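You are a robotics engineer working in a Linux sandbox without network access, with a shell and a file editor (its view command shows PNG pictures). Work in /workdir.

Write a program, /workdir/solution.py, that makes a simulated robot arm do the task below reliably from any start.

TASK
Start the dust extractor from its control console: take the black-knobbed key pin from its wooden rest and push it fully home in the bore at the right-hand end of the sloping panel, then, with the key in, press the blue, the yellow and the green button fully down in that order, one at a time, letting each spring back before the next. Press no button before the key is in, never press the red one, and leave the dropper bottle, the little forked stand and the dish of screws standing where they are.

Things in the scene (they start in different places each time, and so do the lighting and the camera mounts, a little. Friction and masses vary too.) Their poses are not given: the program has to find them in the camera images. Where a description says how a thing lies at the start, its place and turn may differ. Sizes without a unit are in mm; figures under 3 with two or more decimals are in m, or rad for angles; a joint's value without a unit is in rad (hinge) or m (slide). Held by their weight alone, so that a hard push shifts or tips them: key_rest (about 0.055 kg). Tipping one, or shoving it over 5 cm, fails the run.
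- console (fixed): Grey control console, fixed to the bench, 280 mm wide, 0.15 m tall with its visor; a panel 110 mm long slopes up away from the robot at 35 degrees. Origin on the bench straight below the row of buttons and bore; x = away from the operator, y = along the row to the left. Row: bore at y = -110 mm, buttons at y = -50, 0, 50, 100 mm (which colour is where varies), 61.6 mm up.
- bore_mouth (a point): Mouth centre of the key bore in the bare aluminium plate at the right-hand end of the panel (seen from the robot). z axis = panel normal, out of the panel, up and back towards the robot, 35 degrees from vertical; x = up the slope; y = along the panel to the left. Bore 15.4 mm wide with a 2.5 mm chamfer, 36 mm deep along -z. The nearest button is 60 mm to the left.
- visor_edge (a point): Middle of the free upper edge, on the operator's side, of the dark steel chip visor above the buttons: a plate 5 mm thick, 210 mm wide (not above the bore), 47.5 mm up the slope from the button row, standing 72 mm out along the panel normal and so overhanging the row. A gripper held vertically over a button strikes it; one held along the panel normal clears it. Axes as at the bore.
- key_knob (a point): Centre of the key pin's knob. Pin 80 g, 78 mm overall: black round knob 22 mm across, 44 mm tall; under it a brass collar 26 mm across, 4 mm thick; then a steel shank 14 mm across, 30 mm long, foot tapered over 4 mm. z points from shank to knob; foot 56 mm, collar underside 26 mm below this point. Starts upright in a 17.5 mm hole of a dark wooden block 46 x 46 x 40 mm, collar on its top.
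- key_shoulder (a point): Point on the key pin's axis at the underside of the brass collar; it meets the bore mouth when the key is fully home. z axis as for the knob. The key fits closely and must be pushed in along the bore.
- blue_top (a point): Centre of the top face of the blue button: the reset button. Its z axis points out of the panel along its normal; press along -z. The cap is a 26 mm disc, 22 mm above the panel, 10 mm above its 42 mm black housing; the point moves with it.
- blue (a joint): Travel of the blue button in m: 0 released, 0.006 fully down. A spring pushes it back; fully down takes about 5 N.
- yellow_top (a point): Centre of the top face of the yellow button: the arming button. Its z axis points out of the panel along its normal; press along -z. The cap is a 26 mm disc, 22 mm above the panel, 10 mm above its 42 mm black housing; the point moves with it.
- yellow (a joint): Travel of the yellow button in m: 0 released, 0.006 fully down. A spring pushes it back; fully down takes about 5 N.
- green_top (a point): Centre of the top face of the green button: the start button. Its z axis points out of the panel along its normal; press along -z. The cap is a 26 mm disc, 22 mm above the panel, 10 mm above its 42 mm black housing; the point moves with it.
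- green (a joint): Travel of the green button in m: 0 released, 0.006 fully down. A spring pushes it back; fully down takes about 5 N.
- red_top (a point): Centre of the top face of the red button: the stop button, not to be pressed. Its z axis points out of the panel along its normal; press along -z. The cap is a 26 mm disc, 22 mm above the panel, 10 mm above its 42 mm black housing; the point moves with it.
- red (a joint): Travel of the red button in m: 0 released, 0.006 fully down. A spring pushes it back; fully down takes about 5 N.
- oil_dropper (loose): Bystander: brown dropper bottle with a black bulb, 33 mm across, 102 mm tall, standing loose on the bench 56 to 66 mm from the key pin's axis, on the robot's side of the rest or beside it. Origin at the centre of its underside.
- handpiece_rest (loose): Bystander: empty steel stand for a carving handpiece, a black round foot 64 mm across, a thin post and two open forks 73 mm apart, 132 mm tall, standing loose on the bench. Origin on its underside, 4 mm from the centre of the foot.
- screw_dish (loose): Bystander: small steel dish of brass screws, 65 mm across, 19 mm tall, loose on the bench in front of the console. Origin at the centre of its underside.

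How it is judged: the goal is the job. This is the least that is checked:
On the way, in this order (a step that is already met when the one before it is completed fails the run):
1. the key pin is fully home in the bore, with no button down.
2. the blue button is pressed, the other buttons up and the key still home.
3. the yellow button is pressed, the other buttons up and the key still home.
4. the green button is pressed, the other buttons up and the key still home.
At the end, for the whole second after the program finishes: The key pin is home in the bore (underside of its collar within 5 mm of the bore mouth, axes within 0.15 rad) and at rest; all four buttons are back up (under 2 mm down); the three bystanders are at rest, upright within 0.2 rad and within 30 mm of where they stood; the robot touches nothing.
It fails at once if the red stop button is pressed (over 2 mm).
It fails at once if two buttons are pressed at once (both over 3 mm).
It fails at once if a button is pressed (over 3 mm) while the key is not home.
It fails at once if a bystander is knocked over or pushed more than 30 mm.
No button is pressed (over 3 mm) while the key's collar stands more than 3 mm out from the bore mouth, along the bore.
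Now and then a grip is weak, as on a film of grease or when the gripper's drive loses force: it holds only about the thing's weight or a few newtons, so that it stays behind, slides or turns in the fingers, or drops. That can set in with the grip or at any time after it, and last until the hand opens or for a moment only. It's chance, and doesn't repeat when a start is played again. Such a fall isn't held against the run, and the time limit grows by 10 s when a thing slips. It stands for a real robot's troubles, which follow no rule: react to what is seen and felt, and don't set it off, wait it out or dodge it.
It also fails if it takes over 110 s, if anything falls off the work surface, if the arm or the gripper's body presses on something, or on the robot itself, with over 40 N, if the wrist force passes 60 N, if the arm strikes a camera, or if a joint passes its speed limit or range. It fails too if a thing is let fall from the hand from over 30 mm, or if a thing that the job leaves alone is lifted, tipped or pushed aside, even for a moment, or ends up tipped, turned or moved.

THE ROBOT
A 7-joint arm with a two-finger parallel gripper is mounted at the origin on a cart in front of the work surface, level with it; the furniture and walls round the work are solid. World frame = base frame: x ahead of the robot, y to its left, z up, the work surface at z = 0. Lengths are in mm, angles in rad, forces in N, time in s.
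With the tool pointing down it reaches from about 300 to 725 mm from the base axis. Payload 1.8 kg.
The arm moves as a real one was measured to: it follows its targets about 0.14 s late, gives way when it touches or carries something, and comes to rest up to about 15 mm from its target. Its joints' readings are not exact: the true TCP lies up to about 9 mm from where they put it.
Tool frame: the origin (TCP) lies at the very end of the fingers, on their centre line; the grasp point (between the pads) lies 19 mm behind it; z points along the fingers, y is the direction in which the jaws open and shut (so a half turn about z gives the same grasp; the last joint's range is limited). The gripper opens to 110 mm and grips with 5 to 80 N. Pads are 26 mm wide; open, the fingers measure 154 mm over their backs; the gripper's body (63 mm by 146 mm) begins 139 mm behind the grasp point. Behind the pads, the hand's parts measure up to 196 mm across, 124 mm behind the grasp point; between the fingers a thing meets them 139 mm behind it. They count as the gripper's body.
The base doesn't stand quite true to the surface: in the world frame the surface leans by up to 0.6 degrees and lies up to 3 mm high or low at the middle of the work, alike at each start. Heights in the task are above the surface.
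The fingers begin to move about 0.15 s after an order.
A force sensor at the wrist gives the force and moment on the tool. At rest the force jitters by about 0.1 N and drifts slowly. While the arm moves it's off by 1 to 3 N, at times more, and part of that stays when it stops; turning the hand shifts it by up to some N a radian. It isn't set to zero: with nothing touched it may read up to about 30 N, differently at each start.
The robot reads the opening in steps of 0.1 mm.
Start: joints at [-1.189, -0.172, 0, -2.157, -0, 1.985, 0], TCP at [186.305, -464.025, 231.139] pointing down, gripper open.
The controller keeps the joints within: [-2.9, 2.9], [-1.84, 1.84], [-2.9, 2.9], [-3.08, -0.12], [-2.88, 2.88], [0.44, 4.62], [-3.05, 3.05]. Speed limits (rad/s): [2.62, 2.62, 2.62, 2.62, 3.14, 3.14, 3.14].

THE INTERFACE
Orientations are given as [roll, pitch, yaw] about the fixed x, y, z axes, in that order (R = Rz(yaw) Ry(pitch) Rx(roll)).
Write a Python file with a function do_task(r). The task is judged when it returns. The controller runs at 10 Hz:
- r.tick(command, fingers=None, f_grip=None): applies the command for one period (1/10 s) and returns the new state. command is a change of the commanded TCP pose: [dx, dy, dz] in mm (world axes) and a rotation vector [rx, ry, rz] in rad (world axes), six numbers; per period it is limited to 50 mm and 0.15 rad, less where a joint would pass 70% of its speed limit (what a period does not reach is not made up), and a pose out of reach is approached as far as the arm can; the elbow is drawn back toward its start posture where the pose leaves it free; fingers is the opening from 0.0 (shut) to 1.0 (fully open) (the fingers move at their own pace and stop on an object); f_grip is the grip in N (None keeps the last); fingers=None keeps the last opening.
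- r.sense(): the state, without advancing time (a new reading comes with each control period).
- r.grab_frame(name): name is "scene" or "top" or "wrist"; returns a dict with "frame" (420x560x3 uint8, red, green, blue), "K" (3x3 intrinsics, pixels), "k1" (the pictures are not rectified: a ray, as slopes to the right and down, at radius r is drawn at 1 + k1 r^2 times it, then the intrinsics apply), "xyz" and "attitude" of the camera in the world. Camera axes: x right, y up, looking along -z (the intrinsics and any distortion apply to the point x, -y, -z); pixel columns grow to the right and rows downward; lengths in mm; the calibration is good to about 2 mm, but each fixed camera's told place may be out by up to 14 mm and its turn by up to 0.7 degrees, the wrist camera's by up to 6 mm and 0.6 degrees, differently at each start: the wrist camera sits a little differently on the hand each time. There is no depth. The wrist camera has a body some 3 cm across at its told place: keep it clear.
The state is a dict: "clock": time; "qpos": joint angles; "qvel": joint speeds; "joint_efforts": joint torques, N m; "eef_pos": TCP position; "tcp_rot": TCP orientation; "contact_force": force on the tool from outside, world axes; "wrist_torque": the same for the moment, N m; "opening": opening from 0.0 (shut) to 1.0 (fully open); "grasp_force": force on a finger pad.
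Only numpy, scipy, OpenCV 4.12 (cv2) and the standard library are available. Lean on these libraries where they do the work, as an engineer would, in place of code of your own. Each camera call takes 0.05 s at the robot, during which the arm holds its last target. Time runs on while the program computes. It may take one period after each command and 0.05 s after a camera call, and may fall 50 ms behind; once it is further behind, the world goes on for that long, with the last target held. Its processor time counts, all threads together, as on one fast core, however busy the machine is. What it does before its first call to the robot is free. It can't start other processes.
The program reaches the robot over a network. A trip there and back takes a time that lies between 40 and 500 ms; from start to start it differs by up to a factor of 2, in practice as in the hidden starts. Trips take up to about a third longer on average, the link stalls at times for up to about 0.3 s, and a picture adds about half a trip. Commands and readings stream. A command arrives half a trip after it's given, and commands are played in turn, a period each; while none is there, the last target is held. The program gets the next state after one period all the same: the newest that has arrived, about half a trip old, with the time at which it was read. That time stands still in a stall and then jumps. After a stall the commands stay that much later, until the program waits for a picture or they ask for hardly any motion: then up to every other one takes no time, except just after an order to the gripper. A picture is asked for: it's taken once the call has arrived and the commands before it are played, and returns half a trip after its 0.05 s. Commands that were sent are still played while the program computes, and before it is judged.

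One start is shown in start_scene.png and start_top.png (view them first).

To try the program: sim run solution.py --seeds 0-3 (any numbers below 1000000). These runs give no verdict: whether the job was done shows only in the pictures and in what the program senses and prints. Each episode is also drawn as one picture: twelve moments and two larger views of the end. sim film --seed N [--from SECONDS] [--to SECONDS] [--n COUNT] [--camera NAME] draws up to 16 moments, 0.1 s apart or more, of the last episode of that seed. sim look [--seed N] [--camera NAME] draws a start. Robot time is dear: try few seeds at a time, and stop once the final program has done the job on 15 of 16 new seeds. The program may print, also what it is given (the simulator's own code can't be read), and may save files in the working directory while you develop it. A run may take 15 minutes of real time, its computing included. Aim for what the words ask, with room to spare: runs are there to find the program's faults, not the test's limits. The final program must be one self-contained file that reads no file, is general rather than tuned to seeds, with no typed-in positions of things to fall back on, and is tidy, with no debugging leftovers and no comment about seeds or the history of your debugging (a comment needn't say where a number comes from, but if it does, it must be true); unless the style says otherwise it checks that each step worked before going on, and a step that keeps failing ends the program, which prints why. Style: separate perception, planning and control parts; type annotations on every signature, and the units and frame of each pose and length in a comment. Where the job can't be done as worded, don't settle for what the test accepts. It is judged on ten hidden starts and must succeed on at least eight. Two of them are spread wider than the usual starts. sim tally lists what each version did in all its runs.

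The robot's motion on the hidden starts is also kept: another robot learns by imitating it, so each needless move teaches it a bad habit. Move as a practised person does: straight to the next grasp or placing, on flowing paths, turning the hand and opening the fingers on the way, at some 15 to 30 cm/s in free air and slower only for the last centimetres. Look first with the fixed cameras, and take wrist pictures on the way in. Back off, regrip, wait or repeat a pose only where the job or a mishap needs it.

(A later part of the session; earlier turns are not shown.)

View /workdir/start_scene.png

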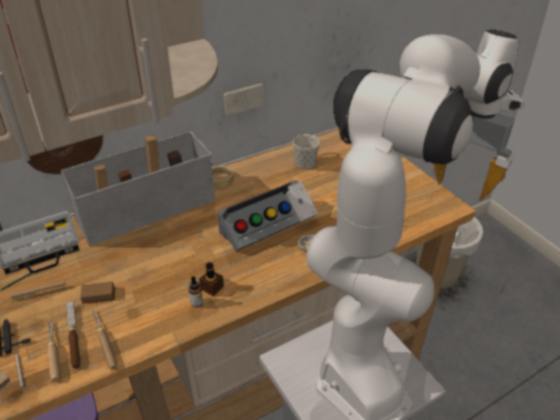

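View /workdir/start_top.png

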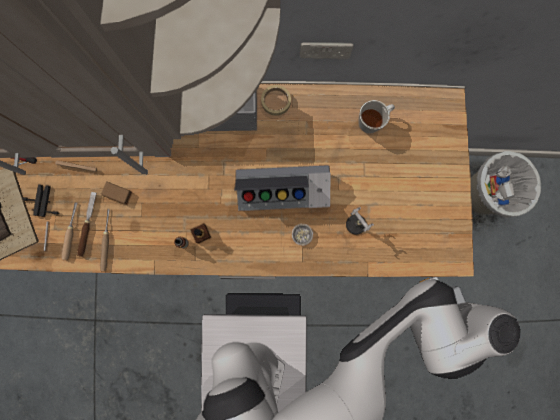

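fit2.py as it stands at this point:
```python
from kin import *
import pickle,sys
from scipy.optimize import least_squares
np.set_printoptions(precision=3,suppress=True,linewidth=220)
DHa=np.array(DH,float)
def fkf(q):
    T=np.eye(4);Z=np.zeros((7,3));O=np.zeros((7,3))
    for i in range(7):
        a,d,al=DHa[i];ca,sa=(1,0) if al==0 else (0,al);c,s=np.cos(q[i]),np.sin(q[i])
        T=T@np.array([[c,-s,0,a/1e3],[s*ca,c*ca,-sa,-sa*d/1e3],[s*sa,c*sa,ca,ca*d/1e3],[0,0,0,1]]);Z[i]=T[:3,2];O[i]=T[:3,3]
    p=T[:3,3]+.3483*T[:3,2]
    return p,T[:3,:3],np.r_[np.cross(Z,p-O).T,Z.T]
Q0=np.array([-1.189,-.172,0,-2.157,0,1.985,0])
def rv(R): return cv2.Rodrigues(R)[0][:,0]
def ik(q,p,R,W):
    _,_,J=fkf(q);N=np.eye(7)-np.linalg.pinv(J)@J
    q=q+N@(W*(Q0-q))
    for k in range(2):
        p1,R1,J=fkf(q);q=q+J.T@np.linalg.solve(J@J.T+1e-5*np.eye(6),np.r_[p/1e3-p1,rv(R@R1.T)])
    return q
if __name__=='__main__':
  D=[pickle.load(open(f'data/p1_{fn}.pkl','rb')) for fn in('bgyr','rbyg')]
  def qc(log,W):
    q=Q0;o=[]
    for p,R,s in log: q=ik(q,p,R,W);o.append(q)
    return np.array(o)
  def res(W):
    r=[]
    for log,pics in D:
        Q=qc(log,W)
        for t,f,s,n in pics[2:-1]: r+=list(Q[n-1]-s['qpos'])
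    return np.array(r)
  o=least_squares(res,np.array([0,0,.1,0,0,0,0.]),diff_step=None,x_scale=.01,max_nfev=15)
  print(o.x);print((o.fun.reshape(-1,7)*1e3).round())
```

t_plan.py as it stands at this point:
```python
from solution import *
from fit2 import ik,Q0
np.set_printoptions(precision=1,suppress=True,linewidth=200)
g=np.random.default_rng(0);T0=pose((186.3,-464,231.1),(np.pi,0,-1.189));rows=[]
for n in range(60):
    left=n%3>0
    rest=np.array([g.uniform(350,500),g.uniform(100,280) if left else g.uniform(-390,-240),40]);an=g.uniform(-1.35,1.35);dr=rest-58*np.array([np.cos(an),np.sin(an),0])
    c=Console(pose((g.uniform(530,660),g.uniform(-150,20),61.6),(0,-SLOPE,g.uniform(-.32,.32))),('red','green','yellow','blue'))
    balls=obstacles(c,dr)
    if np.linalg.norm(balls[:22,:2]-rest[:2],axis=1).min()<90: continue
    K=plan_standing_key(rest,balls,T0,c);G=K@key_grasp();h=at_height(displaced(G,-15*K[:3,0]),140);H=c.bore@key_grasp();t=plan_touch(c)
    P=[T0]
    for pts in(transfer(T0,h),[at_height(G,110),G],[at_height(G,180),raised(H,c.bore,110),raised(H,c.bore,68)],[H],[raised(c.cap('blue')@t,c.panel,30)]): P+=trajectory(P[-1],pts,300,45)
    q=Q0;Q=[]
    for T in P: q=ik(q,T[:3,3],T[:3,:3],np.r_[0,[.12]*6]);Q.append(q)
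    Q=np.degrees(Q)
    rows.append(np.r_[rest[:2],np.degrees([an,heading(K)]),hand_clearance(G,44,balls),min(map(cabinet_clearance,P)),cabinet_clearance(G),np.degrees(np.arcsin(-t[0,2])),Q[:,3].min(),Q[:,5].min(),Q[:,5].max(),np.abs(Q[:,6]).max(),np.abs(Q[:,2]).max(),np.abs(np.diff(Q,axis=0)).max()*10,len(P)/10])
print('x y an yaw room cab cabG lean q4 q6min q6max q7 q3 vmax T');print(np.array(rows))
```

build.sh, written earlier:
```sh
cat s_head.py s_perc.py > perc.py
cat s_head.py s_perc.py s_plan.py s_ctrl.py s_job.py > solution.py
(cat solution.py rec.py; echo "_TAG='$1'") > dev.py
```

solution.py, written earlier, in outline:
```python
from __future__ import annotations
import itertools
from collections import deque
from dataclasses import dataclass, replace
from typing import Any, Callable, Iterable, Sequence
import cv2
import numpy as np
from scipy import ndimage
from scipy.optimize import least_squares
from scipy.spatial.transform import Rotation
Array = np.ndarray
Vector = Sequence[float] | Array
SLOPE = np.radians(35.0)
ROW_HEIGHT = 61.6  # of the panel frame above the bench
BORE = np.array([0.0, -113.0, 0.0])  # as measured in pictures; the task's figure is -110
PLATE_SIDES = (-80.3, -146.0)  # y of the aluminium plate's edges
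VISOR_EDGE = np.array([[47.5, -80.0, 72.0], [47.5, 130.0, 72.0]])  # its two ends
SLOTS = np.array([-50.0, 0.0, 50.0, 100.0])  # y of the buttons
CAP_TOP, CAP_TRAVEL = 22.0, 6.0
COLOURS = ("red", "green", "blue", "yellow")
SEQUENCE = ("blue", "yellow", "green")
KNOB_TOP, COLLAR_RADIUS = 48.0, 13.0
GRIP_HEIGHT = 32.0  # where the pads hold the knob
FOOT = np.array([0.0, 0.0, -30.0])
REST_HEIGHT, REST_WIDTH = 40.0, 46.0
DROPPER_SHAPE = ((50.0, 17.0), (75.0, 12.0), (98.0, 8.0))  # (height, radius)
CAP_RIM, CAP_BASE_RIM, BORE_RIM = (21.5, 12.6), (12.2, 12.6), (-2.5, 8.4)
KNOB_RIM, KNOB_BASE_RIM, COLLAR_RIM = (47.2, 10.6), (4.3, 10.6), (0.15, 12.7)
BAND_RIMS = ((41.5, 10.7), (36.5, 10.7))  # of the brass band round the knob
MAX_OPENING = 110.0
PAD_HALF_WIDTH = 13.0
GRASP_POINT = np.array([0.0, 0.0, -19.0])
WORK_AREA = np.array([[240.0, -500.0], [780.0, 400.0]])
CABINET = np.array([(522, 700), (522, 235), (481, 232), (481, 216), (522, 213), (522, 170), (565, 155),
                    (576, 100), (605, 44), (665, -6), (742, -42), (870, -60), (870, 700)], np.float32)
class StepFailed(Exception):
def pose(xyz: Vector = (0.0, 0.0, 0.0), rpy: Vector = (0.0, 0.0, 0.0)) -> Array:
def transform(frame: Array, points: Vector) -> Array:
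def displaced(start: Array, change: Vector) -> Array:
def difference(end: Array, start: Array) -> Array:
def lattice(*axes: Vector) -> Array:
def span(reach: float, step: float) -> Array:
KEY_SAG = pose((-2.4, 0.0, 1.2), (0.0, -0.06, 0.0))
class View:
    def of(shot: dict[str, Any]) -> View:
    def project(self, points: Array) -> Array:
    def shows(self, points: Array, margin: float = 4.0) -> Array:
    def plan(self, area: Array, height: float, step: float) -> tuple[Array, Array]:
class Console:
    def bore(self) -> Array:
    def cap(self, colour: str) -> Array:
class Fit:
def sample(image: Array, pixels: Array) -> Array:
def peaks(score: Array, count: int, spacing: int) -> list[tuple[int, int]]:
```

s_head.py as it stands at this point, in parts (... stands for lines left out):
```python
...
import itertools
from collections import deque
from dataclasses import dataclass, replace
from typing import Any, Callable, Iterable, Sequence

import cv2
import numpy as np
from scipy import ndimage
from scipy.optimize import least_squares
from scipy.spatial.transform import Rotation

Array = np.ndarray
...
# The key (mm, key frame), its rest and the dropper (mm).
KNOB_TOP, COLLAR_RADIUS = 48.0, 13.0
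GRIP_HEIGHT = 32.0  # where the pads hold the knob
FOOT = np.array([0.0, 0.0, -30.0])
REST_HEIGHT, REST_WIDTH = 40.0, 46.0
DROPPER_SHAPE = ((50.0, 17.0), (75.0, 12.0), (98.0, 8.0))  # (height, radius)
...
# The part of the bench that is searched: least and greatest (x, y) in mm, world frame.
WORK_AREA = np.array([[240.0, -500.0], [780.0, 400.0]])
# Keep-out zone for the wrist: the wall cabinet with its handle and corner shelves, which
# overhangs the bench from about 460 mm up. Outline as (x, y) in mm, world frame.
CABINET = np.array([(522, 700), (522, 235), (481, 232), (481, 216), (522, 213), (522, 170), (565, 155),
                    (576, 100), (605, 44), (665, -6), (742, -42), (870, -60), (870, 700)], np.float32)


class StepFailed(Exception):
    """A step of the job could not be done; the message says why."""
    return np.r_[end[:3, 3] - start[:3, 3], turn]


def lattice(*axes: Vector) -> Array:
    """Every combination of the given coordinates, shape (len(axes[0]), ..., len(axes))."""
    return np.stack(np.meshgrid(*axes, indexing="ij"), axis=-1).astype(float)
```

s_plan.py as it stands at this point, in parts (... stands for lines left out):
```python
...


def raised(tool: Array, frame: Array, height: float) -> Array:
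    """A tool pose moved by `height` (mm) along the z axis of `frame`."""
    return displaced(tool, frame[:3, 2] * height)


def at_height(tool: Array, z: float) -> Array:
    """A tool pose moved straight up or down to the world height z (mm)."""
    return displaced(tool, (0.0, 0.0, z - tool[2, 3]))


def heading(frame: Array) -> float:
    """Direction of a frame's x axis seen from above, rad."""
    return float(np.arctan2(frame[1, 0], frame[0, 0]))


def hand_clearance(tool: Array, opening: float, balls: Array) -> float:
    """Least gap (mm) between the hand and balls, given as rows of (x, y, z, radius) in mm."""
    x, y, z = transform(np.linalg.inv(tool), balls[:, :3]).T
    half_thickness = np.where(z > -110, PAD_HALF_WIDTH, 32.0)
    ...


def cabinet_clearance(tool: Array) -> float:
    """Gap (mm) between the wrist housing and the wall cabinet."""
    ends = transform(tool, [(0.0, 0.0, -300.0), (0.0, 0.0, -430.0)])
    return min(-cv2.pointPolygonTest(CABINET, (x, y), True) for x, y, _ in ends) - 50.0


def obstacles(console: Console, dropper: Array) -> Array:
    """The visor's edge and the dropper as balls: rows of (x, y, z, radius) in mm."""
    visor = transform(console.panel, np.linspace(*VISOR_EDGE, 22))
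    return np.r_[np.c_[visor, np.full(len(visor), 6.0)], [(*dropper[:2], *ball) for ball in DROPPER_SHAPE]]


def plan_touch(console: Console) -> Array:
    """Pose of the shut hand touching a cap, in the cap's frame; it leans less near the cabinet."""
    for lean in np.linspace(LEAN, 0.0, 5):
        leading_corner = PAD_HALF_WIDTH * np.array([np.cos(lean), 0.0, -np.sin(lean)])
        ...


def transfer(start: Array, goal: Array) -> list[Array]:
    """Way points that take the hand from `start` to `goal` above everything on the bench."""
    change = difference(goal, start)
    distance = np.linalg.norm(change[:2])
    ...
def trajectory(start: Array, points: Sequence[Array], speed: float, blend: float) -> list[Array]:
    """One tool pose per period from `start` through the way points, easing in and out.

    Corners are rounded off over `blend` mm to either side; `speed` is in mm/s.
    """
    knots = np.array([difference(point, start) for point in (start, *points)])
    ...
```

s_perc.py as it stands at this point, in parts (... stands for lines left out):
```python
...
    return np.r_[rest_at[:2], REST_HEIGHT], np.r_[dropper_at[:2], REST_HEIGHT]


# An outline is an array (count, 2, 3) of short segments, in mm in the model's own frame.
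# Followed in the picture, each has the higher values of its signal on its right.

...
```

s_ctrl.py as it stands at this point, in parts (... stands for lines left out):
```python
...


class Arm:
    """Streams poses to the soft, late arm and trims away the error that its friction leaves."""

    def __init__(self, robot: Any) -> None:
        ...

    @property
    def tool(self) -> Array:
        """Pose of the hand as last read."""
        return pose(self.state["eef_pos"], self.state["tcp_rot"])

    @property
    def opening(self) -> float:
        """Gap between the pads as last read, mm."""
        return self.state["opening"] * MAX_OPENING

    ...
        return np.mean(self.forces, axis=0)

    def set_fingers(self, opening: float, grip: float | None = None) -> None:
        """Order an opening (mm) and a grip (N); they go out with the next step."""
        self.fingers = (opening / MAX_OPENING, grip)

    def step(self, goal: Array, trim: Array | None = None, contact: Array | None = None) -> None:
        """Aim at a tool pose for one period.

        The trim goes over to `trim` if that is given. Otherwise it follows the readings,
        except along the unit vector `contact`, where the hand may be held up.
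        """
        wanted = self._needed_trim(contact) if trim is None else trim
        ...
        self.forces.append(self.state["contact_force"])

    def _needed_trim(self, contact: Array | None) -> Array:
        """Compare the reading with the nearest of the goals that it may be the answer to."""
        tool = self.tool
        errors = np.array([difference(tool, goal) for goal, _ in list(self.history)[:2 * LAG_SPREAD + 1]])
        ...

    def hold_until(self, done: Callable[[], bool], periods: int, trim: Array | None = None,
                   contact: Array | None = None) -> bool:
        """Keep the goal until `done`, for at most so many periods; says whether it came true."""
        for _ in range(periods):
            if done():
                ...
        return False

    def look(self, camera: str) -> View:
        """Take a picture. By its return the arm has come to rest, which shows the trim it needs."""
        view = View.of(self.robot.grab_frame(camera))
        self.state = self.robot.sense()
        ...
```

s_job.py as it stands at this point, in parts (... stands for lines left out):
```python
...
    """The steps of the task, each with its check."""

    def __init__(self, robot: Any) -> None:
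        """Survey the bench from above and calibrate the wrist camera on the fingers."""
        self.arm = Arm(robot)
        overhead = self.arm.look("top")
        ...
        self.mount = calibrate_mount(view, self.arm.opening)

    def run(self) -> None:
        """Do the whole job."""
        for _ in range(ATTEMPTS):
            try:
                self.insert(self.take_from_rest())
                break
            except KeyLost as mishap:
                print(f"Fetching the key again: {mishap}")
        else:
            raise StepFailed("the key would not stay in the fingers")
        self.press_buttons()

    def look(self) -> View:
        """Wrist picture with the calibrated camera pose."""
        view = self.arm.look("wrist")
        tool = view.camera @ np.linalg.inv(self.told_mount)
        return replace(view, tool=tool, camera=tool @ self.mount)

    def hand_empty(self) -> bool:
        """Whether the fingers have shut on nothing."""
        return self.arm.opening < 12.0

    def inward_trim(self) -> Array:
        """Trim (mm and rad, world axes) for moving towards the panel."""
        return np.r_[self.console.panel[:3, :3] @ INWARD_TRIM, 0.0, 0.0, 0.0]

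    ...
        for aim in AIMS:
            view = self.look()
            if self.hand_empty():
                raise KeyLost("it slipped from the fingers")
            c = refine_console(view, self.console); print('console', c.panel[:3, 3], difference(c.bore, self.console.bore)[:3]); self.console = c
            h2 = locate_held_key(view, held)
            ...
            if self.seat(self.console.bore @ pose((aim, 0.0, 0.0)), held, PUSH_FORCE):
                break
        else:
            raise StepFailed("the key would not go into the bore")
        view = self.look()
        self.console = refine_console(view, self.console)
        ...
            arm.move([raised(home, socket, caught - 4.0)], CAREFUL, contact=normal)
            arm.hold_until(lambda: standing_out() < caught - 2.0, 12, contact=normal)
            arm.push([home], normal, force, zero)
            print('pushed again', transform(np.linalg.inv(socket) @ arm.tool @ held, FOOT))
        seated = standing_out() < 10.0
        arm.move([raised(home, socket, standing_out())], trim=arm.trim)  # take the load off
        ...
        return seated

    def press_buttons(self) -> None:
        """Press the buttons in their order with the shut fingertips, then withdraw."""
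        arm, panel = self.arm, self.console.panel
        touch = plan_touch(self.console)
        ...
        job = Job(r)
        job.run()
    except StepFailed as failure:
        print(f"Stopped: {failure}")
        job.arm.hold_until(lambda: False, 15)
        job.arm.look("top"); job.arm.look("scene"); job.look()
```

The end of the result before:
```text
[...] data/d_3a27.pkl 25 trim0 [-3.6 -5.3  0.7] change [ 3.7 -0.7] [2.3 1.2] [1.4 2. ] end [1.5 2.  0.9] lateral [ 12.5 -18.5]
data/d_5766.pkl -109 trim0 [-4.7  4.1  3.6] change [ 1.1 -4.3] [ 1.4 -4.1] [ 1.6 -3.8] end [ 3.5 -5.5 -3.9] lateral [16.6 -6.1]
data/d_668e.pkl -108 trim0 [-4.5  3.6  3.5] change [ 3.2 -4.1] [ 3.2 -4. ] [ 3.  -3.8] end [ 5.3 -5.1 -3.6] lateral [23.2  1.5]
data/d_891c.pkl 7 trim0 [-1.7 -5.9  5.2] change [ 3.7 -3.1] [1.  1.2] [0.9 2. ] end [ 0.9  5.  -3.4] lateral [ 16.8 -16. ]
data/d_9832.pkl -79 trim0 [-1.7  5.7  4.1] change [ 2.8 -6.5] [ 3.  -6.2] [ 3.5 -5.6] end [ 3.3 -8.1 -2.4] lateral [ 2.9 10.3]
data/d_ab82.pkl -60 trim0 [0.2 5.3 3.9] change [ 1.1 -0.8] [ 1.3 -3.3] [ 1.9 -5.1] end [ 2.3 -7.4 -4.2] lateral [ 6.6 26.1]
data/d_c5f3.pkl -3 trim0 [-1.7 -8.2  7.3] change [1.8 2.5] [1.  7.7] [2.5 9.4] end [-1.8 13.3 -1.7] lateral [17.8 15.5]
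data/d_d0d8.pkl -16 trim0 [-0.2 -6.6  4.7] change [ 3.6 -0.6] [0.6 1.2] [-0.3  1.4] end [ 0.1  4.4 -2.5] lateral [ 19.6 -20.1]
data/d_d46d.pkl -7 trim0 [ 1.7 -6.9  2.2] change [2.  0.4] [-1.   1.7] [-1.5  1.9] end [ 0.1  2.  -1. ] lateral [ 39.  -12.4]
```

```bash
cd /workdir; python3 - <<'E'
s=open('s_head.py').read()
s=s.replace("(870, -60), (870, 700)], np.float32)\n","(870, -60), (870, 700)], np.float32)\nCABINET_UNDERSIDE = 455.0  # mm\n").replace("overhangs the bench from about 460 mm up. Outline","overhangs the bench. Outline")
s=s.replace("FOOT = np.array([0.0, 0.0, -30.0])","KNOB_RADIUS, SHANK_RADIUS, SHANK_LENGTH = 11.0, 7.0, 30.0")
s=s.replace('''def lattice(''','''def heading(frame: Array) -> float:
    """Direction of a frame's x axis seen from above, rad."""
    return float(np.arctan2(frame[1, 0], frame[0, 0]))


def lattice(''')
open('s_head.py','w').write(s)

s=open('s_perc.py').read()
s=s.replace('''# An outline is an array''','''def greyness(image: Array) -> Array:
    """About 1 on grey and black things and 0.5 on the bench, in light or shadow."""
    return (image[..., 2] + 8) / (image[..., 0] + 8)


def find_clutter(view: View) -> Array:
    """Points (mm, world) of whatever is not bare wood in an overhead picture."""
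    image, points = view.plan(WORK_AREA, 10.0, 4.0)
    grey = greyness(image)
    return points[grey > np.median(grey) + 0.25]


def find_lying_key(view: View, area: Array, before: View | None = None) -> Array | None:
    """Pose of the key lying on the bench, its x axis up; None if it is not seen.

    `before` is a picture from the same place without the key: only what has changed counts.
    """
    step = 2.0
    image, points = view.plan(area, COLLAR_RADIUS, step)
    darkness, grey = -np.log(image[..., 0] + 10), greyness(image)
    changed = True
    if before is not None:
        old, _ = before.plan(area, COLLAR_RADIUS, step)
        darkness, grey = darkness + np.log(old[..., 0] + 10), grey - greyness(old)
        changed = cv2.blur(grey, (9, 9)) > 0.06
    cells = lattice(span(54, step), span(54, step), [0.0])[:, :, 0]
    matches = []
    for yaw in np.radians(np.arange(0, 360, 7.5)):
        key = pose(rpy=(0.0, -np.pi / 2, yaw))
        _, across, along = np.moveaxis(transform(np.linalg.inv(key), cells), -1, 0)
        knob = (np.abs(across) < KNOB_RADIUS) & (along > 4) & (along < KNOB_TOP)
        shank = (np.abs(across) < SHANK_RADIUS) & (along < 0) & (along > -SHANK_LENGTH)
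        score = (correlate(darkness, knob) + correlate(grey, knob | shank)) * changed
        matches.append((score.max(), displaced(key, points.reshape(-1, 3)[score.argmax()])))
    score, key = max(matches, key=lambda match: match[0])
    print('lying', score, key[:3, 3], key[:3, 2])
    return key if score > 0.8 else None


# An outline is an array''')
open('s_perc.py','w').write(s)
E
cat > s_plan.py <<'E'
# ---------------------------------------------------------------------------- planning

PERIOD = 0.1  # s
FAST, CAREFUL, PUSHING = 300.0, 110.0, 35.0  # top speeds, mm/s
ACCELERATION = 700.0  # mm/s^2
LEVER = np.array([1.0, 1.0, 1.0, 250.0, 250.0, 250.0])  # mm that a unit of shift or turn counts for
TRAVEL_HEIGHT = 175.0  # mm: TCP height at which a held key clears the dropper
GRASP_OPENING = 44.0  # mm
WRIST_RANGE = 2.85  # rad that the hand may turn to either side of the arm's bearing

# The hand leans towards its camera by half the panel's slope, both on the key and on the
# buttons: that clears the visor, and keeps the wrist away from its stretched, singular pose.
LEAN = np.radians(17.0)
USABLE_LEAN = np.radians([3.0, 32.0])  # of the hand on a key that is to go into the bore

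# Tool poses in the key frame: on the standing key, and from above and from behind on a lying one.
STANDING_GRASP = pose((0.0, 0.0, GRIP_HEIGHT), (np.pi, LEAN, 0.0)) @ pose(-GRASP_POINT)
LYING_GRASP = pose((-8.0, 0.0, 28.0), (np.pi, np.pi / 2, 0.0))
LOW_GRASP = pose((-1.0, 0.0, 15.0), (np.pi, np.radians(25.0), 0.0))
# Where a dropped key is laid down to change the grasp: key pose on the bench's right front
# corner, so that the low hand is out over the floor.
REGRASP_PLACE = pose((380.0, -520.0, COLLAR_RADIUS), (0.0, -np.pi / 2, 0.0))


def raised(tool: Array, frame: Array, height: float) -> Array:
    """A tool pose moved by `height` (mm) along the z axis of `frame`."""
    return displaced(tool, frame[:3, 2] * height)


def at_height(tool: Array, z: float) -> Array:
    """A tool pose moved straight up or down to the world height z (mm)."""
    return displaced(tool, (0.0, 0.0, z - tool[2, 3]))


def wrist_yaw(tool: Array) -> tuple[float, float]:
    """The arm's bearing, and the hand's heading counted from it (rad)."""
    bearing = float(np.arctan2(tool[1, 3], tool[0, 3]))
    return bearing, (heading(tool) - bearing + np.pi) % (2 * np.pi) - np.pi


def hand_clearance(tool: Array, opening: float, balls: Array) -> float:
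    """Least gap (mm) between the hand and balls, given as rows of (x, y, z, radius) in mm."""
    x, y, z = transform(np.linalg.inv(tool), balls[:, :3]).T
    half_thickness = np.where(z > -110, PAD_HALF_WIDTH, 32.0)
    half_width = np.minimum(opening / 2 + 1 - 0.54 * np.minimum(z, 0), 98.0)
    gaps = np.maximum([np.abs(x) - half_thickness, np.abs(y) - half_width, z], 0)
    return float(np.min(np.linalg.norm(gaps, axis=0) - balls[:, 3]))


def cabinet_clearance(tool: Array) -> float:
    """Gap (mm) between the wrist housing and the wall cabinet."""
    axis = transform(tool, np.outer(np.linspace(-260.0, -420.0, 5), (0, 0, 1)))
    return min(np.hypot(min(cv2.pointPolygonTest(CABINET, (x, y), True), 0), max(CABINET_UNDERSIDE - z, 0))
               for x, y, z in axis) - 50.0


def obstacles(console: Console, dropper: Array) -> Array:
    """The visor's edge and the dropper as balls: rows of (x, y, z, radius) in mm."""
    visor = transform(console.panel, np.linspace(*VISOR_EDGE, 22))
    return np.r_[np.c_[visor, np.full(len(visor), 4.0)], [(*dropper[:2], *ball) for ball in DROPPER_SHAPE]]


def plan_at_rest(rest: Array, grasp: Array, tool: Array, console: Console, balls: Array) -> Array:
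    """Pose of the key in its rest (mm), turned so that the hand has room and turns little.

    `grasp` is the hand's pose in the key frame, `tool` its present pose.
    """
    def cost(key: Array) -> float:
        hand = key @ grasp
        room = min(hand_clearance(raised(hand, key, up), GRASP_OPENING, balls) for up in (0.0, 40.0))
        headroom = cabinet_clearance(at_height(hand, 150.0))
        turning = abs(heading(key) - heading(console.panel)) + 0.5 * abs(heading(key) - heading(tool))
        return turning + (max(20 - room, 0) / 5)**2 + (max(50 - headroom, 0) / 12)**2

    yaws = np.arange(max(np.arctan2(rest[1], rest[0]) - WRIST_RANGE, -2.75), 1.6, 0.08)
    return min((pose(rest, (0.0, 0.0, yaw)) for yaw in yaws), key=cost)


def plan_at_bore(console: Console, held: Array, balls: Array) -> Array:
    """Pose of the key in the bore, turned no more than it takes to keep the fingers off the visor."""
    for roll in np.radians([0.0, 10.0, 20.0, 30.0]):
        key = console.bore @ pose(rpy=(0.0, 0.0, roll))
        if hand_clearance(key @ np.linalg.inv(held), GRASP_OPENING, balls) > 5.0:
            break
    return key


def plan_touch(console: Console) -> Array:
    """Pose of the shut hand touching a cap, in the cap's frame; it leans less near the cabinet."""
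    for share in np.linspace(1.0, 0.0, 5):
        lean = share * LEAN  # the pads' upper corner leads, so the fingers aim below the centre
        touch = pose((-7.0 * share, 0.0, PAD_HALF_WIDTH * np.sin(lean)), (np.pi, lean, 0.0))
        hovering = (raised(console.cap(colour) @ touch, console.panel, 40.0) for colour in SEQUENCE)
        if min(map(cabinet_clearance, hovering)) > 30.0:
            break
    return touch


def plan_lying_grasp(key: Array) -> Array:
    """Pose of the hand on a lying key, as square to it as the wrist's range allows."""
    grasp = key @ LYING_GRASP
    _, yaw = wrist_yaw(grasp)
    return displaced(grasp, (0.0, 0.0, 0.0, 0.0, 0.0, np.clip(yaw, -WRIST_RANGE, WRIST_RANGE) - yaw))


def transfer(start: Array, goal: Array) -> list[Array]:
    """Way points that take the hand from `start` to `goal` above everything on the bench."""
    change = difference(goal, start)
    lifted = at_height(start, max(TRAVEL_HEIGHT, start[2, 3]))
    turn = sum(wrist_yaw(goal)) - sum(wrist_yaw(start))
    if abs(turn) > 2.9:  # the short way round might cross the last joint's limit
        halfway = displaced(lifted, (*change[:2] / 2, 0.0, 0.0, 0.0, turn / 2))
        return [lifted, *transfer(halfway, goal)]
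    share = 1 - 50.0 / max(np.linalg.norm(change[:2]), 150.0)
    return [lifted, at_height(displaced(start, change * share), max(TRAVEL_HEIGHT, goal[2, 3])), goal]


class Trajectory:
    """A path through tool poses with rounded corners, timed to ease in and out."""

    SAMPLES = 600

    def __init__(self, points: Sequence[Array], speed: float, blend: float) -> None:
        """Corners are rounded off over `blend` mm to either side; `speed` is in mm/s."""
        legs = [np.linalg.norm(difference(b, a) * LEVER) + 1e-6 for a, b in itertools.pairwise(points)]
        reached = np.r_[0.0, np.cumsum(legs)]
        length, knots = reached[-1], np.array(points)
        along = np.linspace(0.0, length, self.SAMPLES + 1)
        turns = Slerp(reached, Rotation.from_matrix(knots[:, :3, :3]))(along).as_matrix()
        path = np.c_[make_interp_spline(reached, knots[:, :3, 3], k=1)(along), turns.reshape(-1, 9)]
        half = int(self.SAMPLES * min(blend / length, 0.5))
        padded = np.pad(path, ((half, half), (0, 0)), mode="reflect", reflect_type="odd")
        self.path = ndimage.uniform_filter1d(padded, 2 * half + 1, axis=0)[half:half + len(path)]
        ramp = max(min(speed / ACCELERATION, np.sqrt(length / ACCELERATION)) * np.pi / 2, 0.25)
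        self.duration = max(length / speed + ramp, 2 * ramp)  # s
        self.times = np.linspace(0.0, self.duration, 200)
        pace = 1 - np.cos(np.pi * np.minimum(np.minimum(self.times, self.times[::-1]) / ramp, 1.0))
        self.progress = np.cumsum(pace) / pace.sum()

    def at(self, time: float) -> Array:
        """The tool pose at a time (s) from the start."""
        row = self.path[round(self.SAMPLES * np.interp(time, self.times, self.progress))]
        return pose(row[:3], Rotation.from_matrix(row[3:].reshape(3, 3)).as_euler("xyz"))


E
cat > s_ctrl.py <<'E'
# ----------------------------------------------------------------------------- control

LAG, LAG_SPREAD = 6, 3  # periods from a command to the reading that shows it, and give or take
TRIM_RATE = 0.3  # share of the missing trim that is made up in a period
TRIM_LIMIT = np.array([20.0, 20.0, 20.0, 0.06, 0.06, 0.06])  # mm, rad
NO_TRIM = np.zeros(6)
FULL_GAIN = np.eye(3)
PUSH_FORCE = 8.0  # N: more than a button's spring gives
PUSH_DEPTH = 19.0  # mm that the soft arm is sent past a stop to build up that force and more
CRAWL = 0.25  # share of the planned speed while the readings have to catch up

Condition = Callable[[], bool]


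def never() -> bool:
    """The condition that does not come true."""
    return False


def gain_along(frame: Array, gains: Vector) -> Array:
    """Trim gain (3x3, world axes) from the gains along a frame's axes."""
    return frame[:3, :3] @ np.diag(gains) @ frame[:3, :3].T


class Arm:
    """Streams poses to the soft, late arm and trims away the error that its friction leaves."""

    def __init__(self, robot: Any) -> None:
        self.robot = robot
        self.state = robot.sense()
        self.goal = self.sent = self.tool  # where the hand should be, and what it was told
        self.trim = NO_TRIM  # mm and rad, world axes: from `goal` to `sent`
        self.history = deque([(self.goal, self.trim)] * (LAG + LAG_SPREAD), LAG + LAG_SPREAD)
        self.fingers: tuple[float | None, float | None] = (None, None)

    @property
    def tool(self) -> Array:
        """Pose of the hand as last read."""
        return pose(self.state["eef_pos"], self.state["tcp_rot"])

    @property
    def opening(self) -> float:
        """Gap between the pads as last read, mm."""
        return self.state["opening"] * MAX_OPENING

    @property
    def force(self) -> Array:
        """Force on the hand as last read: N, world axes, not zeroed."""
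        return np.asarray(self.state["contact_force"])

    def offset(self, target: Array, frame: Array) -> Array:
        """Where the hand was last read, from the tool pose `target`: mm along the axes of `frame`."""
        return (self.state["eef_pos"] - target[:3, 3]) @ frame[:3, :3]

    def set_fingers(self, opening: float, grip: float | None = None) -> None:
        """Order an opening (mm) and a grip (N); they go out with the next step."""
        self.fingers = (opening / MAX_OPENING, grip)

    def look(self, camera: str) -> View:
        """Take a picture. By its return the arm has come to rest, which shows the trim it needs."""
        view = View.of(self.robot.grab_frame(camera))
        self.state = self.robot.sense()
        self.goal, self.trim = self.tool, difference(self.sent, self.tool)
        self.history.extend([(self.goal, self.trim)] * len(self.history))
        return view

    def step(self, goal: Array, trim: Array | None = None, gain: Array = FULL_GAIN) -> None:
        """Aim at a tool pose for one period.

        The trim goes over to `trim` if that is given; otherwise it follows the readings with `gain`.
        """
        wanted = self._needed_trim(gain) if trim is None else trim
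        self.trim = self.trim + TRIM_RATE * (np.clip(wanted, -TRIM_LIMIT, TRIM_LIMIT) - self.trim)
        target = displaced(goal, self.trim)
        self.state = self.robot.tick(difference(target, self.sent), *self.fingers)
        self.goal, self.sent = goal, target
        self.history.append((goal, self.trim))

    def _needed_trim(self, gain: Array) -> Array:
        """Compare the reading with the nearest of the goals that it may be the answer to."""
        tool = self.tool
        errors = np.array([difference(tool, goal) for goal, _ in list(self.history)[:2 * LAG_SPREAD + 1]])
        trust = 1 / (1 + (np.linalg.norm((errors[-1] - errors[0]) * LEVER) / 80)**4)  # none at speed
        errors = ndimage.zoom(errors, (10, 1), order=1)
        error = errors[np.linalg.norm(errors * LEVER, axis=1).argmin()]
        return trust * (self.history[LAG_SPREAD][1] - np.r_[gain @ error[:3], error[3:]])

    def move(self, points: Sequence[Array], speed: float = FAST, blend: float = 30.0, *, trim: Array | None = None,
             gain: Array = FULL_GAIN, crawl: Condition = never, abort: Condition = never) -> bool:
        """Glide through tool poses at up to `speed` mm/s, slowing down while `crawl` holds.

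        Brakes and says False if `abort` comes true.
        """
        trajectory = Trajectory([self.goal, *points], speed, blend)
        time, pace = 0.0, 1.0
        while time < trajectory.duration - PERIOD / 2:
            if abort():
                for share in (0.6, 0.25):
                    time += PERIOD * pace * share
                    self.step(trajectory.at(time), self.trim)
                return False
            pace += 0.5 * ((CRAWL if crawl() else 1.0) - pace)
            time += PERIOD * pace
            self.step(trajectory.at(time), trim, gain)
        return True

    def hold_until(self, done: Condition, periods: int, *, trim: Array | None = None, gain: Array = FULL_GAIN) -> bool:
        """Keep the goal until `done`, for at most so many periods; says whether it came true."""
        for _ in range(periods):
            if done():
                return True
            self.step(self.goal, trim, gain)
        return False

    def push(self, points: Sequence[Array], frame: Array, zero: Array, gain: Array,
             speed: float = PUSHING, crawl: Condition = never) -> bool:
        """Go slowly through tool poses and press, along -z of `frame`, on a stop at the last of them.

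        Says whether the hand came to a stand against PUSH_FORCE over the force reading `zero`.
        """
        depths: deque[float] = deque(maxlen=2)

        def stopped() -> bool:
            depths.append(self.offset(points[-1], frame)[2])
            force = (self.force - zero) @ frame[:3, 2]
            return force > PUSH_FORCE and (np.ptp(depths) < 0.6 or force > 1.5 * PUSH_FORCE)

        beyond = raised(points[-1], frame, -PUSH_DEPTH)
        for path in ([*points[:-1], beyond], [raised(beyond, frame, -PUSH_DEPTH / 2)]):
            if (not self.move(path, speed, 8.0, gain=gain, crawl=crawl, abort=stopped)
                    or self.hold_until(stopped, LAG + LAG_SPREAD, gain=gain)):
                return True
        return False

    def unload(self, frame: Array) -> None:
        """After a push along -z of `frame`, take the goal back to where the hand stands."""
        self.move([raised(self.goal, frame, self.offset(self.goal, frame)[2])], trim=self.trim)


E
cat > s_job.py <<'E'
# ----------------------------------------------------------------------------- the job

GRIP, FIRM_GRIP = 45.0, 10.0  # N: ordered, and the least that is trusted to lift the key
INWARD_TRIM = np.array([8.0, 0.0, -1.0])  # mm, panel frame: what friction takes on the way in
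PANEL_GAINS = (0.3, 1.0, 0.0)  # up the slope the error is mostly known, and what is left dies away
DOWNWARD_GAIN = np.diag([1.0, 1.0, 0.0])
AIMS = (-1.2, -4.0, 1.6)  # mm along a hole's x axis, one for each try: the least certain direction
LOOK_HEIGHT = 62.0  # mm out from the seated pose, where the pictures at a hole are taken
HOME_TOLERANCE = 2.5  # mm
WORLD = np.eye(4)


class KeyLost(Exception):
    """The key has to be fetched again; the message says why."""

    def __init__(self, reason: str, in_rest: bool) -> None:
        super().__init__(reason)
        self.in_rest = in_rest  # whether the rest is the place to look first


class Job:
    """The steps of the task, each with its check. `held` is the key's pose in the tool frame."""

    def __init__(self, robot: Any) -> None:
        """Survey the bench from above and calibrate the wrist camera on the fingers."""
        self.arm = Arm(robot)
        self.park = self.arm.tool  # a pose out of the overhead camera's way
        self.overhead = self.arm.look("top")
        self.console = find_console(self.overhead)
        self.rest, self.dropper = find_rest(self.overhead)  # mm
        self.overhead_error = np.zeros(3)  # mm to add to what the overhead camera says
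        view = replace(self.arm.look("wrist"), tool=self.arm.tool)
        self.told_mount = np.linalg.inv(view.tool) @ view.camera  # camera poses, tool frame
        self.mount = calibrate_mount(view, self.arm.opening)

    def run(self) -> None:
        """Do the whole job."""
        fetch = self.take_from_rest
        for _ in range(4):
            try:
                self.insert(fetch())
                break
            except KeyLost as mishap:
                print(f"Fetching the key again: {mishap}")
                fetch = self.take_from_rest if mishap.in_rest else self.take_from_bench
        else:
            raise StepFailed("the key kept getting away")
        self.press_buttons()

    def look(self) -> View:
        """Wrist picture with the calibrated camera pose."""
        view = self.arm.look("wrist")
        tool = view.camera @ np.linalg.inv(self.told_mount)
        return replace(view, tool=tool, camera=tool @ self.mount)

    def hand_empty(self) -> bool:
        """Whether the fingers have shut on nothing."""
        return self.arm.opening < 12.0

    def obstacles(self) -> Array:
        """What the hand has to keep off: rows of (x, y, z, radius) in mm."""
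        return obstacles(self.console, self.dropper)

    def inward_trim(self) -> Array:
        """Trim (mm and rad, world axes) for moving towards the panel."""
        return np.r_[self.console.panel[:3, :3] @ INWARD_TRIM, 0.0, 0.0, 0.0]

    # Taking the key

    def take_from_rest(self) -> Array:
        """Grasp the standing key; returns `held`."""
        arm = self.arm
        key = plan_at_rest(self.rest, STANDING_GRASP, arm.goal, self.console, self.obstacles())
        hover = at_height(displaced(key @ STANDING_GRASP, -10 * key[:3, 0]), 140.0)
        arm.set_fingers(70.0)
        arm.move(transfer(arm.goal, hover), blend=50.0)
        key = locate_standing_key(self.look(), key)
        if key is None:
            raise KeyLost("it is not in its rest", in_rest=False)
        print('key', key[:3, 3], heading(key), cabinet_clearance(hover))
        if not self.overhead_error.any():  # that camera is off by much the same everywhere
            self.overhead_error = (key[:3, 3] - self.rest) * [1, 1, 0]
            self.console = replace(self.console, panel=displaced(self.console.panel, self.overhead_error))
            self.dropper = self.dropper + self.overhead_error
        self.rest = key[:3, 3]
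        self.descend(key @ STANDING_GRASP, 120.0)
        return self.grip(key, in_rest=True)

    def descend(self, grasp: Array, height: float) -> None:
        """Come straight down to a grasp from the given height (mm), slowly while still off centre."""
        arm = self.arm

        def off_centre() -> bool:
            return bool(np.any(np.abs(arm.offset(grasp, axes)[:2]) > [5.0, 2.5]))

        axes = pose(rpy=(0.0, 0.0, heading(grasp)))
        arm.set_fingers(GRASP_OPENING)
        arm.move([at_height(grasp, height), grasp], CAREFUL, 20.0,
                 crawl=lambda: arm.goal[2, 3] < grasp[2, 3] + 35.0 and off_centre())
        arm.hold_until(lambda: not off_centre(), 10)

    def grip(self, key: Array, in_rest: bool) -> Array:
        """Shut the fingers on the key at this pose, again if they hold too weakly; returns `held`."""
        arm = self.arm
        for _ in range(2):
            arm.set_fingers(0.0, GRIP)
            if arm.hold_until(lambda: arm.state["grasp_force"] > FIRM_GRIP and 12 < arm.opening < 27, 16, trim=arm.trim):
                held = np.linalg.inv(arm.tool) @ key
                print('gripped', held[:3, 3] - np.linalg.inv(STANDING_GRASP)[:3, 3], arm.state['clock'])
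                held[1, 3] = 0.0  # the jaws centre it
                return held
            arm.set_fingers(GRASP_OPENING)
            arm.hold_until(lambda: arm.opening > 30.0, 12, trim=arm.trim)
        arm.move([at_height(arm.goal, TRAVEL_HEIGHT)])
        raise KeyLost("the fingers got no firm hold", in_rest)

    def take_from_bench(self) -> Array:
        """Find a dropped key, pick it up and change to a grasp that suits the bore; returns `held`."""
        arm = self.arm
        arm.set_fingers(MAX_OPENING)
        arm.move(transfer(arm.goal, self.park), blend=50.0, trim=NO_TRIM)
        key = find_lying_key(arm.look("top"), WORK_AREA, self.overhead)
        if key is None:
            raise StepFailed("the key is nowhere to be seen on the bench")
        clutter = find_clutter(self.overhead) + self.overhead_error
        key = displaced(key, self.overhead_error)
        arm.move(transfer(arm.goal, at_height(plan_lying_grasp(key), 150.0)), blend=50.0)
        key = find_lying_key(self.look(), key[:2, 3] + [[-70.0], [70.0]])
        if key is None:
            raise KeyLost("it is not where the overhead camera saw it", in_rest=False)
        grasp = plan_lying_grasp(key)
        balls = np.r_[self.obstacles(), [(*self.rest, REST_WIDTH / 2)], np.c_[clutter, np.zeros(len(clutter))]]
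        print('room', hand_clearance(grasp, GRASP_OPENING, balls), cabinet_clearance(grasp))
        if min(hand_clearance(grasp, GRASP_OPENING, balls), cabinet_clearance(grasp)) < 0.0:
            raise StepFailed("the dropped key lies too close to something to be picked up")
        self.descend(grasp, 120.0)
        return self.regrasp(self.grip(key, in_rest=False))

    def regrasp(self, held: Array) -> Array:
        """Lay the key down in a clear place and swing the hand round behind it; returns the new `held`."""
        arm = self.arm
        laid = REGRASP_PLACE @ np.linalg.inv(held)
        self.carry([*transfer(arm.goal, at_height(laid, 90.0)), raised(laid, WORLD, 12.0)])
        arm.hold_until(never, 3)
        zero = arm.force
        arm.push([laid], WORLD, zero, DOWNWARD_GAIN)
        key = arm.tool @ held
        arm.unload(WORLD)
        arm.set_fingers(32.0)
        low = key @ LOW_GRASP
        arm.move([raised(arm.goal, WORLD, 8.0), raised(low, WORLD, 12.0)], 130.0, 5.0)
        arm.hold_until(never, LAG)
        arm.push([low], WORLD, arm.force, DOWNWARD_GAIN)
        arm.unload(WORLD)
        return self.grip(key, in_rest=False)

    # Inserting it

    def carry(self, points: Sequence[Array], trim: Array | None = None) -> None:
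        """Move the key through tool poses, stopping if it leaves the fingers."""
        if not self.arm.move(points, blend=45.0, trim=trim, abort=self.hand_empty):
            over_rest = np.linalg.norm(self.arm.tool[:2, 3] - self.rest[:2]) < 40.0
            raise KeyLost("it slipped from the fingers", in_rest=bool(over_rest))

    def insert(self, held: Array) -> None:
        """Carry the key to the bore, push it home and let go."""
        arm = self.arm
        socket = plan_at_bore(self.console, held, self.obstacles())
        home = socket @ np.linalg.inv(held)
        self.carry([at_height(arm.goal, TRAVEL_HEIGHT), raised(home, socket, 110.0), raised(home, socket, LOOK_HEIGHT)],
                   self.inward_trim())
        view = self.look()
        for aim in AIMS:
            c = self.console
            self.console = refine_console(view, self.console)
            print('console', self.console.panel[:3, 3], difference(self.console.bore, c.bore)[:3])
            if self.hand_empty():
                break
            seen = locate_held_key(view, held)
            if seen is None:
                raise StepFailed("the key cannot be made out between the fingers")
            print('held', difference(seen, held), arm.opening, arm.state['grasp_force'])
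            held = seen
            if not USABLE_LEAN[0] < np.arctan2(-held[0, 2], -held[2, 2]) < USABLE_LEAN[1]:
                self.put_back(held)
                raise KeyLost("it turned in the fingers", in_rest=True)
            socket = displaced(plan_at_bore(self.console, held, self.obstacles()), aim * self.console.panel[:3, 0])
            seated = self.seat(socket, held, gain_along(self.console.panel, PANEL_GAINS))
            view = self.look()
            if seated:
                self.console = refine_console(view, self.console)
                break
        else:
            raise StepFailed("the key would not go into the bore")
        protrusion = key_protrusion(view, self.console)
        print('home', protrusion)
        if protrusion is None or protrusion > HOME_TOLERANCE:
            self.tap_home()

    def seat(self, socket: Array, held: Array, gain: Array) -> bool:
        """Push the key into a hole, let go if it went in, and back off; says whether it did.

        `socket` is the key's pose when seated, `gain` the trim gain on the way in.
        """
        arm, zero = self.arm, self.arm.force
        home = socket @ np.linalg.inv(held)

        def foot() -> Array:
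            """The key's foot as last read, from the mouth: mm along the socket's axes."""
            return transform(np.linalg.inv(socket) @ arm.tool @ held, (0.0, 0.0, -SHANK_LENGTH))

        def feeling() -> bool:
            """Whether it is off centre just before the mouth, or not yet known to have entered."""
            sent = difference(arm.goal, home)[:3] @ socket[:3, 2] - SHANK_LENGTH
            return bool(np.linalg.norm(foot()[:2]) > 2.5 if 0 < sent < 16 else sent < -8 and foot()[2] > -4)

        arm.push([raised(home, socket, 52.0), home], socket, zero, gain, crawl=feeling)
        print('pushed', foot(), arm.trim[:3] @ socket[:3, :3], arm.state['clock'])
        if foot()[2] > -20:  # caught on the rim: ease off, so that it can slide to the middle
            caught, level = foot()[2], gain_along(socket, (1.0, 1.0, 0.0))
            arm.move([raised(home, socket, caught + SHANK_LENGTH - 4.0)], CAREFUL, gain=level)
            arm.hold_until(lambda: foot()[2] < caught - 2.0, 12, gain=level)
            arm.push([home], socket, zero, level, crawl=feeling)
            print('pushed again', foot())
        seated = bool(foot()[2] < -20)
        arm.unload(socket)
        if seated:
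            arm.set_fingers(GRASP_OPENING)
        arm.move([raised(home, socket, LOOK_HEIGHT)], 150.0, trim=NO_TRIM if seated else arm.trim)
        return seated

    def put_back(self, held: Array) -> None:
        """Stand the key in its rest again and let go."""
        arm = self.arm
        socket = plan_at_rest(self.rest, np.linalg.inv(held), arm.goal, self.console, self.obstacles())
        self.carry(transfer(arm.goal, raised(socket @ np.linalg.inv(held), socket, 85.0)))
        for aim in AIMS:
            seen = locate_held_key(self.look(), held)
            print('held back', None if seen is None else difference(seen, held))
            if self.hand_empty():
                return
            held = held if seen is None else seen
            if self.seat(socket @ pose((aim, 0.0, 0.0)), held, DOWNWARD_GAIN):
                return
        raise StepFailed("the key turned in the fingers and would not go back into its rest")

    def tap_home(self) -> None:
        """Push on the knob with the shut fingertips, and feel whether the key is home."""
        arm, panel = self.arm, self.console.panel
        on_knob = self.console.bore @ pose((-4.0, 0.0, KNOB_TOP)) @ plan_touch(self.console)
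        zero = arm.force
        arm.move([raised(on_knob, panel, 40.0)], CAREFUL, trim=self.inward_trim())
        arm.set_fingers(0.0, GRIP)
        met = arm.push([on_knob], panel, zero, gain_along(panel, PANEL_GAINS))
        protrusion = arm.offset(on_knob, panel)[2]
        print('tap', met, protrusion)
        arm.move([raised(on_knob, panel, 30.0)], 150.0, trim=NO_TRIM)
        if not met:
            raise KeyLost("it is not in the bore", in_rest=False)
        if protrusion > HOME_TOLERANCE:
            raise StepFailed(f"the key sticks {protrusion:.0f} mm short of home")

    # Pressing the buttons

    def press_buttons(self) -> None:
        """Press the buttons in their order with the shut fingertips, then withdraw."""
        arm, panel = self.arm, self.console.panel
        touch, zero = plan_touch(self.console), arm.force
        arm.set_fingers(0.0, GRIP)
        lift: list[Array] = []
        for colour in SEQUENCE:
            on_cap = self.console.cap(colour) @ touch
            above = raised(on_cap, panel, 38.0)
            for _ in range(3):
                arm.move([*lift, above, raised(on_cap, panel, 6.0)], 220.0, 14.0, trim=self.inward_trim())
                lift = [above]
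                if self.press(on_cap, zero):
                    break
                print(f"The {colour} button did not go fully down")
            else:
                arm.move(lift, trim=NO_TRIM)
                raise StepFailed(f"the {colour} button would not go fully down")
        arm.move([raised(above, panel, 20.0)], 220.0, trim=NO_TRIM)

    def press(self, on_cap: Array, zero: Array) -> bool:
        """Press the cap that the tool pose `on_cap` touches; says whether it was felt to bottom out."""
        arm, panel = self.arm, self.console.panel
        stopped = arm.push([raised(on_cap, panel, -CAP_TRAVEL)], panel, zero, gain_along(panel, PANEL_GAINS), 50.0)
        up_slope, sideways, height = arm.offset(on_cap, panel)
        print('press', stopped, arm.offset(on_cap, panel), (arm.force - zero) @ panel[:3, :3], arm.state['clock'])
        return stopped and bool(np.hypot(up_slope, sideways) < 11.0 and height < 2.0 - CAP_TRAVEL)


def do_task(r: Any) -> None:
    """Run the job on the robot `r`, or say why it had to be given up."""
    try:
        Job(r).run()
    except StepFailed as failure:
        print(f"Stopped: {failure}")
E
sed -i 's/^from scipy.optimize import least_squares/from scipy.interpolate import make_interp_spline\n&/; s/import Rotation$/import Rotation, Slerp/; s/Callable, Iterable, Sequence/Callable, Sequence/' s_head.py
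sh build.sh e; cat > t_plan.py <<'E'
from solution import *
from fit2 import ik,Q0,fkf
np.set_printoptions(precision=1,suppress=True,linewidth=200)
g=np.random.default_rng(0);T0=pose((186.3,-464,231.1),(np.pi,0,-1.189));rows=[]
def run(legs):
    P=[T0]
    for pts,sp in legs:
        pts=pts(P[-1]) if callable(pts) else pts
        t=Trajectory([P[-1],*pts],sp,45);P+=[t.at(x) for x in np.arange(.1,t.duration+.1,.1)]
    q=Q0;Q=[]
    for T in P: q=ik(q,T[:3,3],T[:3,:3],np.r_[0,[.12]*6]);Q.append(q)
    return P,np.degrees(Q)
for n in range(60):
    left=n%3>0
    rest=np.array([g.uniform(350,500),g.uniform(100,280) if left else g.uniform(-400,-240),40]);an=g.uniform(-1.35,1.35);dr=rest-58*np.array([np.cos(an),np.sin(an),0])
    c=Console(pose((g.uniform(510,660),g.uniform(-170,20),61.6),(0,-SLOPE,g.uniform(-.32,.32))),('red','green','yellow','blue'))
    balls=obstacles(c,dr)
    if np.linalg.norm(balls[:22,:2]-rest[:2],axis=1).min()<90: continue
    K=plan_at_rest(rest,STANDING_GRASP,T0,c,balls);G=K@STANDING_GRASP;h=at_height(displaced(G,-10*K[:3,0]),140);B=plan_at_bore(c,np.linalg.inv(STANDING_GRASP),balls);H=B@STANDING_GRASP;t=plan_touch(c)
    P,Q=run([(transfer(T0,h),300),([at_height(G,120),G],110),([at_height(G,175),raised(H,B,110),raised(H,B,62)],300),([H],50),([raised(c.cap('blue')@t,c.panel,58)],200)])
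    rows.append(np.r_[rest[:2],np.degrees([an,heading(K)]),hand_clearance(G,44,balls),min(map(cabinet_clearance,P)),hand_clearance(H,44,balls),np.degrees(heading(np.linalg.inv(c.bore)@B)),np.degrees(np.arcsin(-t[0,2])),Q[:,3].min(),Q[:,5].max(),np.abs(Q[:,6]).max(),np.abs(Q[:,2]).max(),np.abs(np.diff(Q,axis=0)).max()*10,len(P)/10])
print('x y an yaw room cab visor roll lean q4 q6max q7 q3 vmax T');print(np.array(rows))
print('lying')
for yaw in range(0,360,45):
  for xy in((420,100),(450,-200)):
    c=Console(pose((590,-90,61.6),(0,-SLOPE,0)),('red','green','yellow','blue'));balls=obstacles(c,np.zeros(3))
    G=plan_lying_grasp(pose((*xy,13),(0,-np.pi/2,np.radians(yaw))));laid=REGRASP_PLACE@LYING_GRASP;low=REGRASP_PLACE@LOW_GRASP;B=plan_at_bore(c,np.linalg.inv(LOW_GRASP),balls);H=B@LOW_GRASP
    P,Q=run([(transfer(T0,at_height(G,150)),300),([G],110),(transfer(G,at_height(laid,90))+[laid],300),([low],130),([at_height(low,175),raised(H,B,110),raised(H,B,62)],300)])
    print('L',yaw,xy,Q.min(0).round(),Q.max(0).round(),round(np.abs(np.diff(Q,axis=0)).max()*10),round(np.degrees(heading(np.linalg.inv(c.bore)@B))))
E
python3 t_plan.py | tr -d '[]' | awk 'NR<6 || $5<13 || $6<25 || $14>110 || /^L/'
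```

```text
x y an yaw room cab visor roll lean q4 q6max q7 q3 vmax T
 445.5 -356.8  -71.   -47.6   19.   172.    16.7    0.    17.  -164.2  158.8   53.1    9.7   60.2    8.6
  441.   231.3    6.7 -135.6   15.3   25.1   16.7   -0.    -0.  -155.   166.6  130.4   68.3   68.1   11.3
  395.  -332.4  -73.   -52.1   20.   150.1   16.7   -0.    17.  -159.6  160.8   42.4    9.7   48.8    8.4
  442.3  169.1   76.9  -73.6   19.7   46.1   16.7   -0.    17.  -146.4  156.1   70.9   32.6   76.6   10.4
  439.1  160.8  -16.8  -65.3   12.9   45.6   16.7    0.    17.  -145.7  154.9   63.3   30.8   76.4   10.5
  470.3  266.2  -36.2 -129.2    2.8   13.2   16.7   -0.    17.  -152.4  162.9  145.    68.9   84.1   11.9
  471.5  200.9  -32.7  -99.    11.7   29.    16.7    0.    17.  -151.3  160.8   97.4   40.4   78.9   10.8
  482.2  191.9  -24.1  -91.2   11.2   20.8   16.7   -0.    12.8 -145.6  160.    89.4   36.9   70.1   10.6
  482.   246.2   26.  -136.2   24.2   11.6   16.7   -0.    17.  -151.9  159.   137.3  102.8  100.7   11.7
lying
L 0 (420, 100) -157.  -40.  -26. -155.  -26.  114. -113.    9.   78.  116. -109.   37.  163.   14. 90 10
L 0 (450, -200) -157.  -17.  -11. -149.  -27.  114. -108.  -27.   80.  116. -108.   33.  163.    0. 89 10
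L 45 (420, 100) -157.  -38.  -30. -155.  -26.  114. -115.   15.   78.  116. -108.   39.  163.    0. 90 10
L 45 (450, -200) -157.  -15.  -10. -149.  -27.  114. -108.  -24.   80.  116. -108.   33.  163.    0. 89 10
L 90 (420, 100) -157.  -35.  -33. -151.  -26.  114. -115.   24.   78.  116. -108.   38.  163.    0. 90 10
L 90 (450, -200) -157.  -14.   -6. -149.  -27.  114. -117.  -22.   80.  116. -108.   30.  163.    0. 89 10
L 135 (420, 100) -157.  -34.  -35. -149.  -26.  111. -126.   35.   77.  116. -108.   39.  163.    0. 90 10
L 135 (450, -200) -157.  -15.   -9. -149.  -27.  114. -160.  -17.   81.  116. -108.   30.  163.    0. 89 10
L 180 (420, 100) -157.  -35.  -40. -149.  -26.  111. -166.   52.   78.  116. -108.   39.  163.    0. 90 10
L 180 (450, -200) -157.  -15.  -10. -149.  -27.  114. -105.  -13.   81.  116. -108.   30.  164.  159. 89 10
L 225 (420, 100) -157.  -41.    0. -150.  -27.  111. -103.  -48.   81.  116. -109.   53.  164.  127. 89 10
L 225 (450, -200) -157.  -16.   -8. -149.  -27.  114. -105.  -19.   81.  116. -108.   30.  163.  116. 89 10
L 270 (420, 100) -157.  -41.  -14. -152.  -27.  113. -108.   -7.   80.  116. -108.   33.  163.  108. 89 10
L 270 (450, -200) -157.  -18.   -8. -149.  -27.  114. -106.  -25.   80.  116. -108.   31.  163.   71. 89 10
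L 315 (420, 100) -157.  -42.  -20. -154.  -27.  113. -110.    1.   79.  116. -108.   35.  163.   61. 89 10
L 315 (450, -200) -157.  -18.  -10. -149.  -27.  114. -107.  -27.   80.  116. -108.   31.  163.   23. 89 10
```

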